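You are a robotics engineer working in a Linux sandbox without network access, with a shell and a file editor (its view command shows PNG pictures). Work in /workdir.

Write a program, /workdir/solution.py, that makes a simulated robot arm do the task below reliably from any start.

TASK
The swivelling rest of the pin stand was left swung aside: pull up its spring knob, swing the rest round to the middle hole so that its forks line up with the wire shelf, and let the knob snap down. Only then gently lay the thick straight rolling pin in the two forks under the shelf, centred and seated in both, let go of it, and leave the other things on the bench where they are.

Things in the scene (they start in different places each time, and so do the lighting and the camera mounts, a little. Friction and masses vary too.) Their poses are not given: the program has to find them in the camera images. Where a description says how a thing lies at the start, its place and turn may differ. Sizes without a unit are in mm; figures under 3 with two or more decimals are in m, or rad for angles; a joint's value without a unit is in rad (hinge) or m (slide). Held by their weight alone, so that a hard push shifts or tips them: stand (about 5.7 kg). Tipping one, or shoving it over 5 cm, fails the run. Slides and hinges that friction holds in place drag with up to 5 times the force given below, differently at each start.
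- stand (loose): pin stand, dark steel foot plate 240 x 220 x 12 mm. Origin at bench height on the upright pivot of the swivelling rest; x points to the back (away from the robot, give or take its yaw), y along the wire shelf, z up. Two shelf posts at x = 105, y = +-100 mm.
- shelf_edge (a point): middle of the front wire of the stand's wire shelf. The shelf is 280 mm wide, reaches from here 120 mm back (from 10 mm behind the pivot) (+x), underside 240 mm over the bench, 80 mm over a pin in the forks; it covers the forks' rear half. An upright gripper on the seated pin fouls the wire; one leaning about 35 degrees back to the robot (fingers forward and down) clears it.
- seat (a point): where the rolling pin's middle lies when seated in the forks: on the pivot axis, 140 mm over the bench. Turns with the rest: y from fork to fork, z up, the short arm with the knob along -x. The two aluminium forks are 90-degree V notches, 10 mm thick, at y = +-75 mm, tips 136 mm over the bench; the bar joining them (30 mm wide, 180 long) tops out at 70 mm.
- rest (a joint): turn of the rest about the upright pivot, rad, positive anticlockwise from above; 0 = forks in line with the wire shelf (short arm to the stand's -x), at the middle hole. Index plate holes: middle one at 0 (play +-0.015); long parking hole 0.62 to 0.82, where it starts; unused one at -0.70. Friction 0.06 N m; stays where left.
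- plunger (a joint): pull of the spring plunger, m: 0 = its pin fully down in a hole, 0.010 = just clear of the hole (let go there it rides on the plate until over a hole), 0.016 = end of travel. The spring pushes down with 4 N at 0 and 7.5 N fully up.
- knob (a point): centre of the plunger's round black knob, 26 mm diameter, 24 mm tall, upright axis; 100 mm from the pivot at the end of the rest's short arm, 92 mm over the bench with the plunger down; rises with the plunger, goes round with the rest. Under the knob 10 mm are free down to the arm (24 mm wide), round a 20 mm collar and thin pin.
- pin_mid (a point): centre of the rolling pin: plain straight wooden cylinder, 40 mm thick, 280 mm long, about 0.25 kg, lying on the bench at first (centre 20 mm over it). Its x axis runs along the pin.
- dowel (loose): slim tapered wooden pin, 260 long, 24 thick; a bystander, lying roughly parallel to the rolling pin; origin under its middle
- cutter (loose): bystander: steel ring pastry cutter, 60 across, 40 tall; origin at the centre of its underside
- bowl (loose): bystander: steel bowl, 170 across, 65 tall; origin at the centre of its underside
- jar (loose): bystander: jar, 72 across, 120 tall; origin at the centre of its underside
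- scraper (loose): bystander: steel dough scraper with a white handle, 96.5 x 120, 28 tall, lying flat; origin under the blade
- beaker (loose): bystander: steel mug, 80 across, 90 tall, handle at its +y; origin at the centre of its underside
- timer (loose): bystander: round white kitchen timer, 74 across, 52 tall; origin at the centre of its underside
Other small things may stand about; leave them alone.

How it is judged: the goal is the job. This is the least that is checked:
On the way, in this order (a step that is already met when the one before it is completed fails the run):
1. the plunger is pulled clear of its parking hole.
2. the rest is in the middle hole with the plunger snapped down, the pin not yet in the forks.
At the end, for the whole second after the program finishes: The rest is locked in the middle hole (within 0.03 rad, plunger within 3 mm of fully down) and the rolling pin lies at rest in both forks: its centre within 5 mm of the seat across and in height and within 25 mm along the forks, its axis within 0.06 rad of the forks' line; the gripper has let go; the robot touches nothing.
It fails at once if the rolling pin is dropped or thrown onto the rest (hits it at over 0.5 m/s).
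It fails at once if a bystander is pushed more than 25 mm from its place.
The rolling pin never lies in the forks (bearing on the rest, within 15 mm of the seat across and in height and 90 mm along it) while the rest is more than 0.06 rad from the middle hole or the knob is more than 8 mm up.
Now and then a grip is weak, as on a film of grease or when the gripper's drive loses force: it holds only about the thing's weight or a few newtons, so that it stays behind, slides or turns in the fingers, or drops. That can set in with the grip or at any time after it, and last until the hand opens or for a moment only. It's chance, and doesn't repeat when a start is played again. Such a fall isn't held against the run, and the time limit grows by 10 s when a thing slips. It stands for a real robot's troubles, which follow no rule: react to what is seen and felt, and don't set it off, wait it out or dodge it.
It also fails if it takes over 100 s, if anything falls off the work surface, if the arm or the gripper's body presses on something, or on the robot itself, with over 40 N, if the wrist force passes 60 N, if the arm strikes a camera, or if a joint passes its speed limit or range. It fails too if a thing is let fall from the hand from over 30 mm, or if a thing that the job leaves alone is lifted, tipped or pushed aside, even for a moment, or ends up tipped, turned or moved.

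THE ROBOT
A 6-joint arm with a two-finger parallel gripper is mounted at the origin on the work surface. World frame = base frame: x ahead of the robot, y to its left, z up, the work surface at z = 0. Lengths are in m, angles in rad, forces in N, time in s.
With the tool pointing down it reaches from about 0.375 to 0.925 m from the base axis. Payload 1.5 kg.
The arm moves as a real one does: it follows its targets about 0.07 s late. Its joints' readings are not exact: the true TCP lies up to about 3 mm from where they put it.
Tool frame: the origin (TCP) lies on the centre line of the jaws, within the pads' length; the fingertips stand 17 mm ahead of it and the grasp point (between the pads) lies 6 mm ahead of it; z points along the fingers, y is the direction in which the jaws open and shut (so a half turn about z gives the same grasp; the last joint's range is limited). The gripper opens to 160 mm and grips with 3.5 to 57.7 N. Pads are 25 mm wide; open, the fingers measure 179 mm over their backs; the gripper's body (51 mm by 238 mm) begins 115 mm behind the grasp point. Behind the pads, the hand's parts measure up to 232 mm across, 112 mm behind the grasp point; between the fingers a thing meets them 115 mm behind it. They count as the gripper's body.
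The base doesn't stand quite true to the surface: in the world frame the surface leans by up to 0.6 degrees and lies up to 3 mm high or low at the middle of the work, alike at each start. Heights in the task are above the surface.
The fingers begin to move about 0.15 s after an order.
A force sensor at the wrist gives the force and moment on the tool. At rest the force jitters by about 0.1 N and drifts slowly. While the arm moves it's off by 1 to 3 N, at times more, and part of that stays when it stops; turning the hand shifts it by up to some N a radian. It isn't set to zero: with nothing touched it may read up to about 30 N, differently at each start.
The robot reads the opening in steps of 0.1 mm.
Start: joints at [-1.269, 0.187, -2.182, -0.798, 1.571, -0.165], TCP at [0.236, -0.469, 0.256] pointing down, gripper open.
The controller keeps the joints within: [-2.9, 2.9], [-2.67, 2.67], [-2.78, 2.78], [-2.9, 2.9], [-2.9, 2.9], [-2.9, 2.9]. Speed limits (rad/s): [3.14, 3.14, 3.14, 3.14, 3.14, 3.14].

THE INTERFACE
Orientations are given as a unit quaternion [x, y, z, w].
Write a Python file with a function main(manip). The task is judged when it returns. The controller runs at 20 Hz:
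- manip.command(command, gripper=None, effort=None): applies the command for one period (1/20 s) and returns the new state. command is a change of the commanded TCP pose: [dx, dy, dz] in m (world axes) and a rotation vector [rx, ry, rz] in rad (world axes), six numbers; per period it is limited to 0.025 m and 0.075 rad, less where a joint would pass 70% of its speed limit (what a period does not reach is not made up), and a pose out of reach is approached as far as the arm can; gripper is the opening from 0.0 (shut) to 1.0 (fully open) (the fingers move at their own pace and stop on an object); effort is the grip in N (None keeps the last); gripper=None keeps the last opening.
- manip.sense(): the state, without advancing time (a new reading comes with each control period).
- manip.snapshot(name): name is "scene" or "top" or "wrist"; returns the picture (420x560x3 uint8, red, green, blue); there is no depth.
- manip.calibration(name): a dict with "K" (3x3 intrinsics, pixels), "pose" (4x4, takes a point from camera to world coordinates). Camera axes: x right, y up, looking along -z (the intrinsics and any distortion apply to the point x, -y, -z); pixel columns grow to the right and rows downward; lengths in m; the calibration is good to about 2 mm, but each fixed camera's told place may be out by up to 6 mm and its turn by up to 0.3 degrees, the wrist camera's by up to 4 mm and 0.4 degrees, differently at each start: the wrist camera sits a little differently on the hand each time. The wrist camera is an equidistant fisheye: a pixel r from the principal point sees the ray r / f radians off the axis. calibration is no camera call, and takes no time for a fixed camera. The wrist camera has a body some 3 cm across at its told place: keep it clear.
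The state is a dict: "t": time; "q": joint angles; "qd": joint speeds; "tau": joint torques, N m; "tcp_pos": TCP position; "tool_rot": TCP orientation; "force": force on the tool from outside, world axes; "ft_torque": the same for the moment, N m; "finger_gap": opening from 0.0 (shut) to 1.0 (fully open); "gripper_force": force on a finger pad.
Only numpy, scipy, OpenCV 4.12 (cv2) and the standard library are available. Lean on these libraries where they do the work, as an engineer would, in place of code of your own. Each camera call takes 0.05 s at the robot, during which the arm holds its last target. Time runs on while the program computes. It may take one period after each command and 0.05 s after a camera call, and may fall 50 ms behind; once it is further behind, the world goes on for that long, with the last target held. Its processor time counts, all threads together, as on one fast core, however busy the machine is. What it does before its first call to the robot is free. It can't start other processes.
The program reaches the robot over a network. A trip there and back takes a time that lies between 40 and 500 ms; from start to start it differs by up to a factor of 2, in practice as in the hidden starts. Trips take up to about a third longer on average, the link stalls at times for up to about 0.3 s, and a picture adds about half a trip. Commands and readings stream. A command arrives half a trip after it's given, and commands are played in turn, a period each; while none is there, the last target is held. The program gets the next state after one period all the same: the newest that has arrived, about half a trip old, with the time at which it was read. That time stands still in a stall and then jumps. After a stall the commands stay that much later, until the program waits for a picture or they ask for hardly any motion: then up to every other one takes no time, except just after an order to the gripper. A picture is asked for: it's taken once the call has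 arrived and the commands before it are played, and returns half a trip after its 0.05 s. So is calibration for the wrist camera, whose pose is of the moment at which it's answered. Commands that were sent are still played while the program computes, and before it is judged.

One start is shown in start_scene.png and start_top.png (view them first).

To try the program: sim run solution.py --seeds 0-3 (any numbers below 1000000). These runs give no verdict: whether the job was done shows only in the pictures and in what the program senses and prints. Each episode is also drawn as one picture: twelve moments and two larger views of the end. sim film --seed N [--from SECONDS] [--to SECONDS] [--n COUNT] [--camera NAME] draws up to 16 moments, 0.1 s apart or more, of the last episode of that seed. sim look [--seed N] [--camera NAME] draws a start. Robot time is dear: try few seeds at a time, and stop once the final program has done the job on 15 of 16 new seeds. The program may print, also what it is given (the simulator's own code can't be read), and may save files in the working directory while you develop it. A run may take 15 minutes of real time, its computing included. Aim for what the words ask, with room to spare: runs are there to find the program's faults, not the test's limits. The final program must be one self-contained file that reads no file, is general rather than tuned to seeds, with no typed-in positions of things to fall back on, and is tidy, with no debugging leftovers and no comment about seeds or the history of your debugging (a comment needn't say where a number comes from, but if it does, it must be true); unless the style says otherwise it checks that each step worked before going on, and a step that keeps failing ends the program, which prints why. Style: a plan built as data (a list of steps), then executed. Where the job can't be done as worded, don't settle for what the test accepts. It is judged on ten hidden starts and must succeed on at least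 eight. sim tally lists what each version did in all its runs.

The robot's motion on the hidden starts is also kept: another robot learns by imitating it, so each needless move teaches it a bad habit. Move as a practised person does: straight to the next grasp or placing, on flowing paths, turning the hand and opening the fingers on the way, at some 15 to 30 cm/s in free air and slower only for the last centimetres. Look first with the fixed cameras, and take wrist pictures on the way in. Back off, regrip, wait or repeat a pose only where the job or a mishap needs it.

View /workdir/start_scene.png

View /workdir/start_top.png

```bash
cd /workdir; ls -la; sim --help; sim run --help; sim look --help; sim film --help; nproc; python3 -c "import cv2,scipy,numpy;print(cv2.__version__,scipy.__version__,numpy.__version__)"
```

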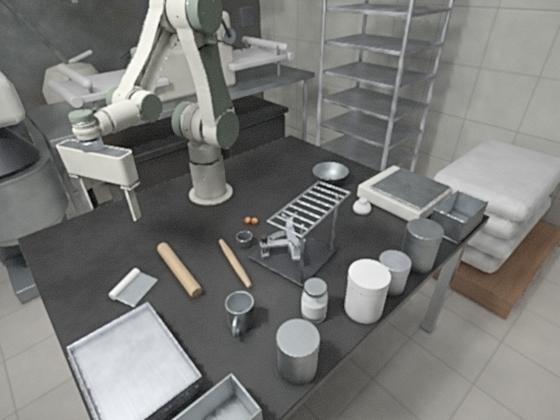

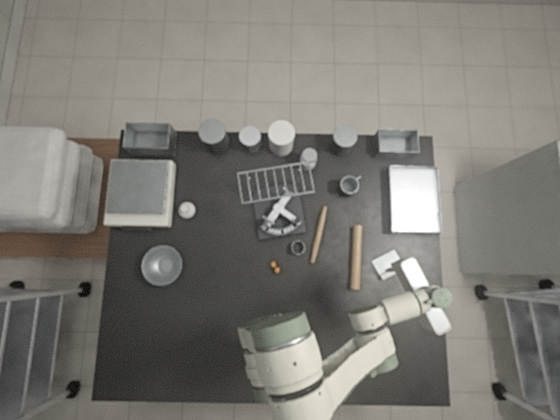

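```text
total 652
drwxr-xr-x  3 agent agent   4096 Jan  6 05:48 .
drwxr-xr-x 23 root  root    4096 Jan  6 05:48 ..
drwxr-xr-x  2 agent agent   4096 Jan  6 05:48 pics
-rw-r--r--  1 agent agent 345285 Jan  1  1970 start_scene.png
-rw-r--r--  1 agent agent 303250 Jan  1  1970 start_top.png
usage: sim [-h] {run,look,film,tally} ...

positional arguments:
  {run,look,film,tally}

options:
  -h, --help            show this help message and exit
usage: sim run [-h] [--seeds SEEDS] [--film] program

positional arguments:
  program

options:
  -h, --help     show this help message and exit
  --seeds SEEDS
  --film
usage: sim look [-h] [--seed SEED] [--camera CAMERA]

options:
  -h, --help       show this help message and exit
  --seed SEED
  --camera CAMERA
usage: sim film [-h] [--seed SEED] [--from START] [--to STOP] [--n N]
                [--camera CAMERA]

options:
  -h, --help       show this help message and exit
  --seed SEED
  --from START
  --to STOP
  --n N
  --camera CAMERA
4
4.12.0 1.16.1 2.3.5
```

```bash
cd /workdir; mkdir -p d; cat > probe.py <<'E'
import numpy as np, cv2, pickle, os, time
def main(manip):
    s=manip.sense(); print(s)
    out={'s':s}
    for n in ('top','scene','wrist'):
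        out[n]=manip.snapshot(n); out[n+'_c']=manip.calibration(n); print(n,out[n+'_c'],manip.sense()['t'])
    k=len([f for f in os.listdir('d') if f.startswith('p')])
    pickle.dump(out,open(f'd/p{k}.pkl','wb'))
E
sim run probe.py --seeds 0-1; ls d pics; sim look --seed 2 --camera top; sim tally
```

```text
seed 0: ran (3.12 s)
  peaks (forces smoothed over 0.04 s; joint_speed as a share of its limit): {'wrist_N': 0.13, 'joint_speed': 0.0}
  printed:
    {'t': 0.0, 'q': array([-1.26927099,  0.18706613, -2.18966268, -0.7919261 ,  1.57072545,
           -0.16520369]), 'qd': array([ 8.03535402e-04, -9.40451230e-05, -3.13584203e-03,  6.50115864e-04,
           -1.73241531e-03, -1.90998755e-04]), 'tau': array([ 1.48749316e-01, -3.44259840e+01,  1.96290996e+01, -4.99790006e+00,
            1.28488242e-02,  2.00754968e-03]), 'tcp_pos': array([ 0.23454855, -0.46352098,  0.25072813]), 'tool_rot': array([ 0.85143905, -0.52440681, -0.00530103, -0.00457649]), 'force': array([  6.46436939,  12.63828637, -21.18276542]), 'ft_torque': array([ 0.38365201, -0.02199428,  0.10465889]), 'gripper_force': 0.0, 'finger_gap': 1.0003250812703177}
    top {'K': array([[324.21042352,   0.        , 279.23297193],
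           [  0.        , 324.21042352, 211.05131788],
           [  0.        ,   0.        ,   1.        ]]), 'pose': array([[ 1.09204226e-02,  9.85188890e-01, -1.71124504e-01,
             2.99691380e-01],
           [-9.99936927e-01,  1.12084246e-02,  7.16913841e-04,
            -2.37163578e-02],
           [ 2.62433165e-03,  1.71105882e-01,  9.85249151e-01,
             1.47733986e+00],
           [ 0.00000000e+00,  0.00000000e+00,  0.00000000e+00,
             1.00000000e+00]])} 0.35
    scene {'K': array([[342.22129053,   0.        , 276.30449745],
           [  0.        , 342.22129053, 210.1108334 ],
           [  0.        ,   0.        ,   1.        ]]), 'pose': array([[ 6.73532317e-01, -4.25093201e-01,  6.04689994e-01,
             1.24351797e+00],
           [ 7.39157136e-01,  3.88428133e-01, -5.50245685e-01,
            -6.84555537e-01],
           [-9.72905512e-04,  8.17569175e-01,  5.75829573e-01,
             8.38394872e-01],
           [ 0.00000000e+00,  0.00000000e+00,  0.00000000e+00,
             1.00000000e+00]])} 0.875
    wrist {'K': array([[325.1922621 ,   0.        , 281.48718184],
           [  0.        , 325.1922621 , 208.4794577 ],
           [  0.        ,   0.        ,   1.        ]]), 'pose': array([[-0.89318429,  0.43692582,  0.10638444,  0.25684268],
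           [-0.44968337, -0.86645493, -0.21688873, -0.5367813 ],
           [-0.00258696, -0.24156092,  0.97038221,  0.43094343],
           [ 0.        ,  0.        ,  0.        ,  1.        ]])} 1.675
seed 1: ran (2.85 s)
  peaks (forces smoothed over 0.04 s; joint_speed as a share of its limit): {'wrist_N': 0.13, 'joint_speed': 0.0}
  printed:
    {'t': 0.0, 'q': array([-1.26926853,  0.18706839, -2.18966612, -0.79192856,  1.57072615,
           -0.16519716]), 'qd': array([-0.00050134,  0.0008258 , -0.00285754,  0.00135691,  0.00189863,
            0.00145545]), 'tau': array([ 1.49938870e-01, -3.44331773e+01,  1.96318145e+01, -4.99708542e+00,
            1.89105288e-02,  4.92163271e-03]), 'tcp_pos': array([ 0.23454949, -0.46351912,  0.25072598]), 'tool_rot': array([ 0.85143797, -0.52440854, -0.00530204, -0.0045778 ]), 'force': array([  1.94110897, -11.89603326,  -5.45815025]), 'ft_torque': array([0.03184748, 0.00889563, 0.0017407 ]), 'gripper_force': 0.0, 'finger_gap': 1.0003250812703177}
    top {'K': array([[324.21042352,   0.        , 279.23297193],
           [  0.        , 324.21042352, 211.05131788],
           [  0.        ,   0.        ,   1.        ]]), 'pose': array([[ 0.01429159,  0.98426604, -0.17611393,  0.29891896],
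           [-0.9995988 ,  0.01837153,  0.02155772, -0.0030712 ],
           [ 0.02445402,  0.17573517,  0.98413371,  1.45919759],
           [ 0.        ,  0.        ,  0.        ,  1.        ]])} 0.3083
    scene {'K': array([[342.22129053,   0.        , 276.30449745],
           [  0.        , 342.22129053, 210.1108334 ],
           [  0.        ,   0.        ,   1.        ]]), 'pose': array([[ 0.69142036, -0.42241622,  0.5860908 ,  1.22767229],
           [ 0.72213472,  0.42815986, -0.54332364, -0.66380666],
           [-0.02143184,  0.79890154,  0.60107986,  0.83891303],
           [ 0.        ,  0.        ,  0.        ,  1.        ]])} 0.725
    wrist {'K': array([[325.1922621 ,   0.        , 281.48718184],
           [  0.        , 325.1922621 , 208.4794577 ],
           [  0.        ,   0.        ,   1.        ]]), 'pose': array([[-0.89318416,  0.43692598,  0.10638484,  0.25684459],
           [-0.44968362, -0.86645491, -0.21688828, -0.53678068],
           [-0.00258646, -0.2415607 ,  0.97038226,  0.43094712],
           [ 0.        ,  0.        ,  0.        ,  1.        ]])} 1.425
2 run
d:
p0.pkl
p1.pkl

pics:
picture: /workdir/pics/look_1.png
version 1, probe.py: 2 runs, on seeds 0-1; peak wrist force 0 N, highest fall 0 mm, largest shift of a thing to be left alone 2 mm
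The program as it stands hasn't run.
```

```bash
cd /workdir; for s in 3 4 5 6 7 8 9 10 11 12 13; do sim look --seed $s --camera top; done; sim look --seed 2 --camera scene; sim look --seed 2 --camera wrist;sim look --seed 2; ls pics; python3 -c "
import cv2,pickle,numpy as np,glob
for f in sorted(glob.glob('pics/*')): print(f,cv2.imread(f).shape)
p=pickle.load(open('d/p0.pkl','rb'))
a=cv2.resize(p['top'][130:310,200:440],None,fx=5,fy=5,interpolation=cv2.INTER_CUBIC)
b=cv2.resize(p['scene'][150:330,140:380],None,fx=5,fy=5,interpolation=cv2.INTER_CUBIC)
cv2.imwrite('a.png',np.vstack([a,b])[...,::-1]);cv2.imwrite('w.png',p['wrist'][...,::-1])
"
```

View /workdir/a.png

View /workdir/w.png

```text
picture: /workdir/pics/look_2.png
picture: /workdir/pics/look_3.png
picture: /workdir/pics/look_4.png
picture: /workdir/pics/look_5.png
picture: /workdir/pics/look_6.png
picture: /workdir/pics/look_7.png
picture: /workdir/pics/look_8.png
picture: /workdir/pics/look_9.png
picture: /workdir/pics/look_10.png
picture: /workdir/pics/look_11.png
picture: /workdir/pics/look_12.png
picture: /workdir/pics/look_13.png
picture: /workdir/pics/look_14.png
picture: /workdir/pics/look_15.png
look_1.png
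look_10.png
look_11.png
look_12.png
look_13.png
look_14.png
look_15.png
look_2.png
look_3.png
look_4.png
look_5.png
look_6.png
look_7.png
look_8.png
look_9.png
pics/look_1.png (420, 560, 3)
pics/look_10.png (420, 560, 3)
pics/look_11.png (420, 560, 3)
pics/look_12.png (420, 560, 3)
pics/look_13.png (420, 560, 3)
pics/look_14.png (420, 560, 3)
pics/look_15.png (420, 560, 3)
pics/look_2.png (420, 560, 3)
pics/look_3.png (420, 560, 3)
pics/look_4.png (420, 560, 3)
pics/look_5.png (420, 560, 3)
pics/look_6.png (420, 560, 3)
pics/look_7.png (420, 560, 3)
pics/look_8.png (420, 560, 3)
pics/look_9.png (420, 560, 3)
```

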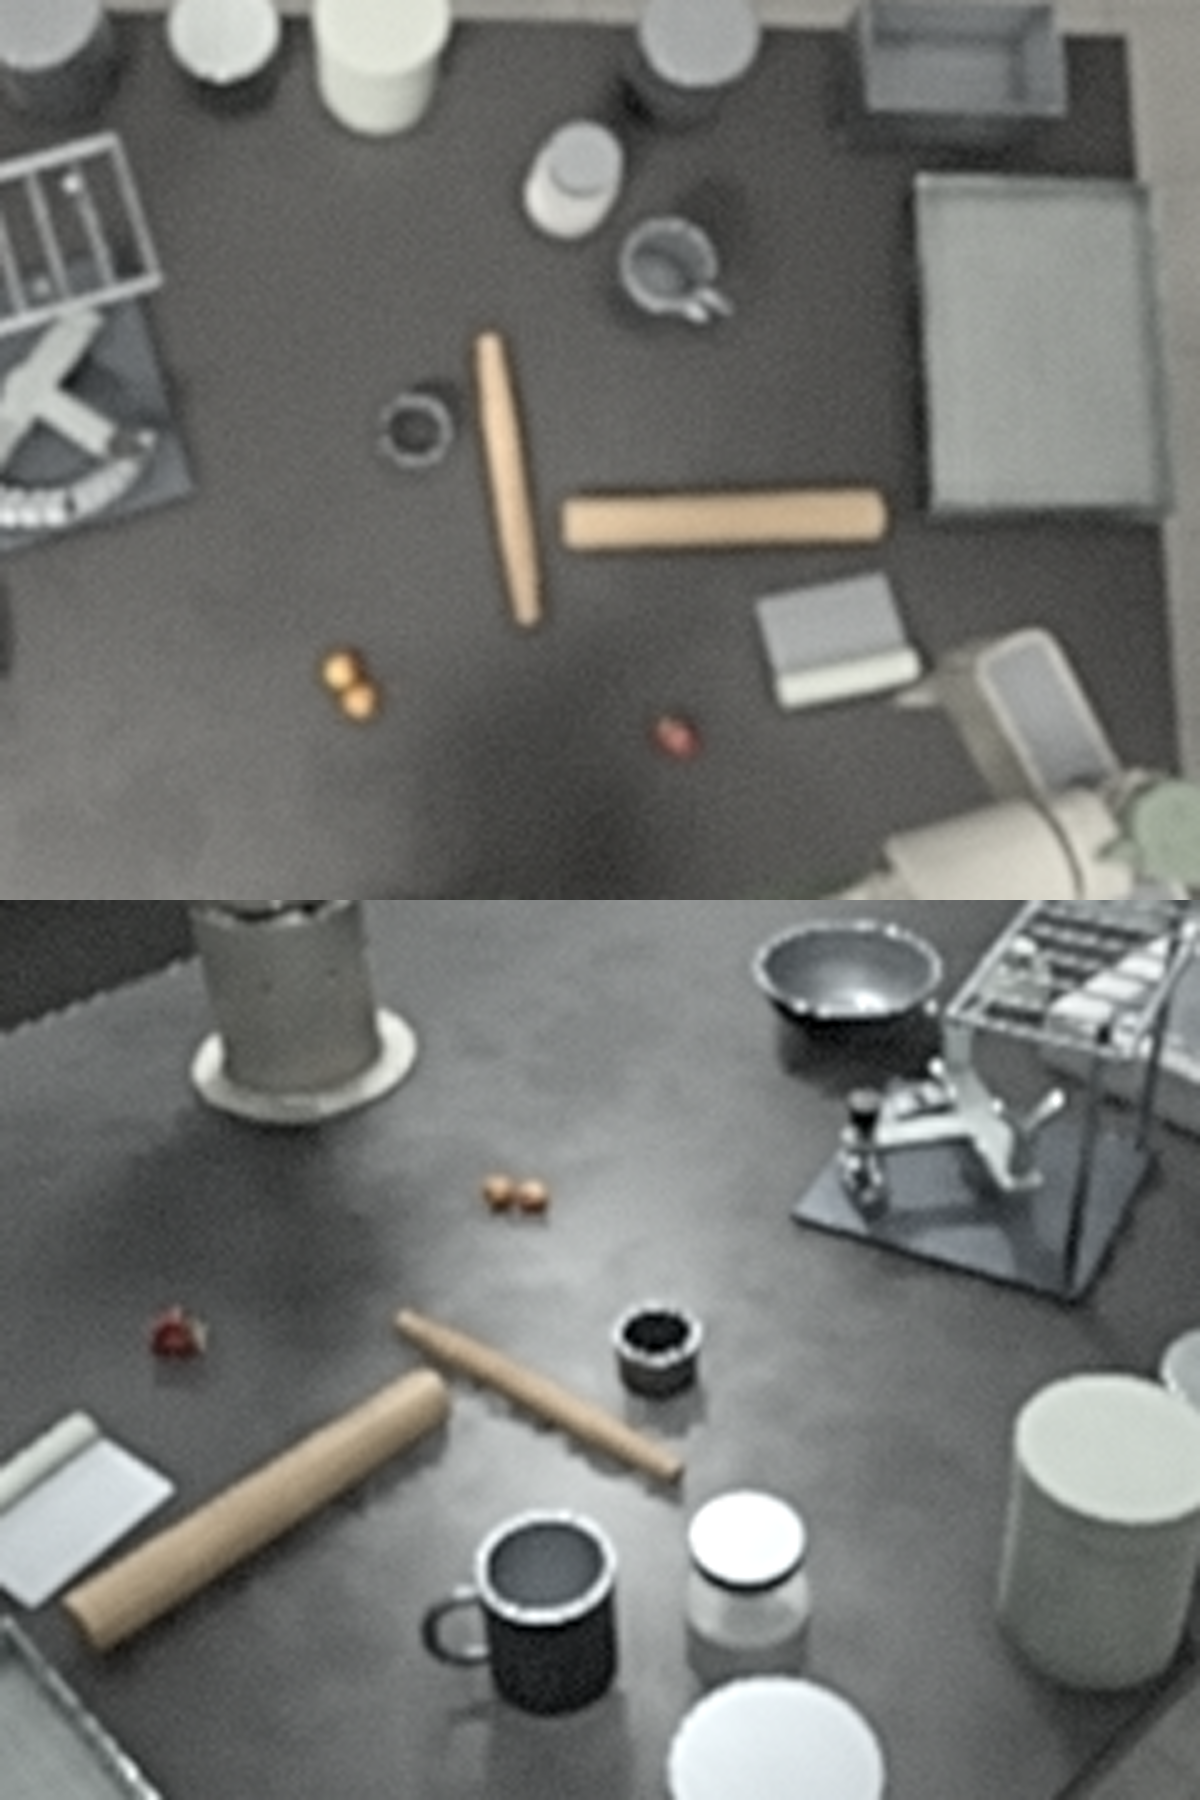

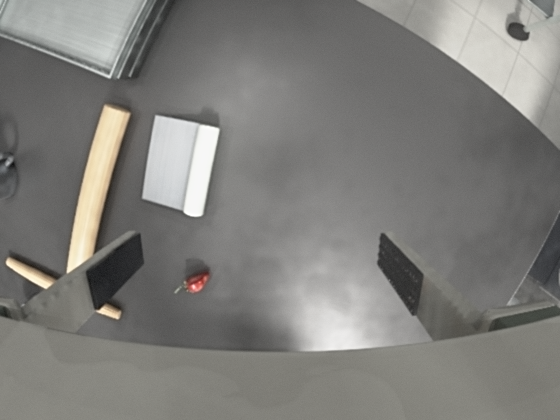

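```bash
cd /workdir; python3 -c "
import cv2,numpy as np
ims=[cv2.resize(cv2.imread(f'pics/look_{i}.png')[110:330,120:450],None,fx=2,fy=2,interpolation=cv2.INTER_CUBIC) for i in range(1,13)]
cv2.imwrite('a.png',np.vstack([np.hstack(ims[i*3:i*3+3]) for i in range(4)]))
"
```

View /workdir/a.png

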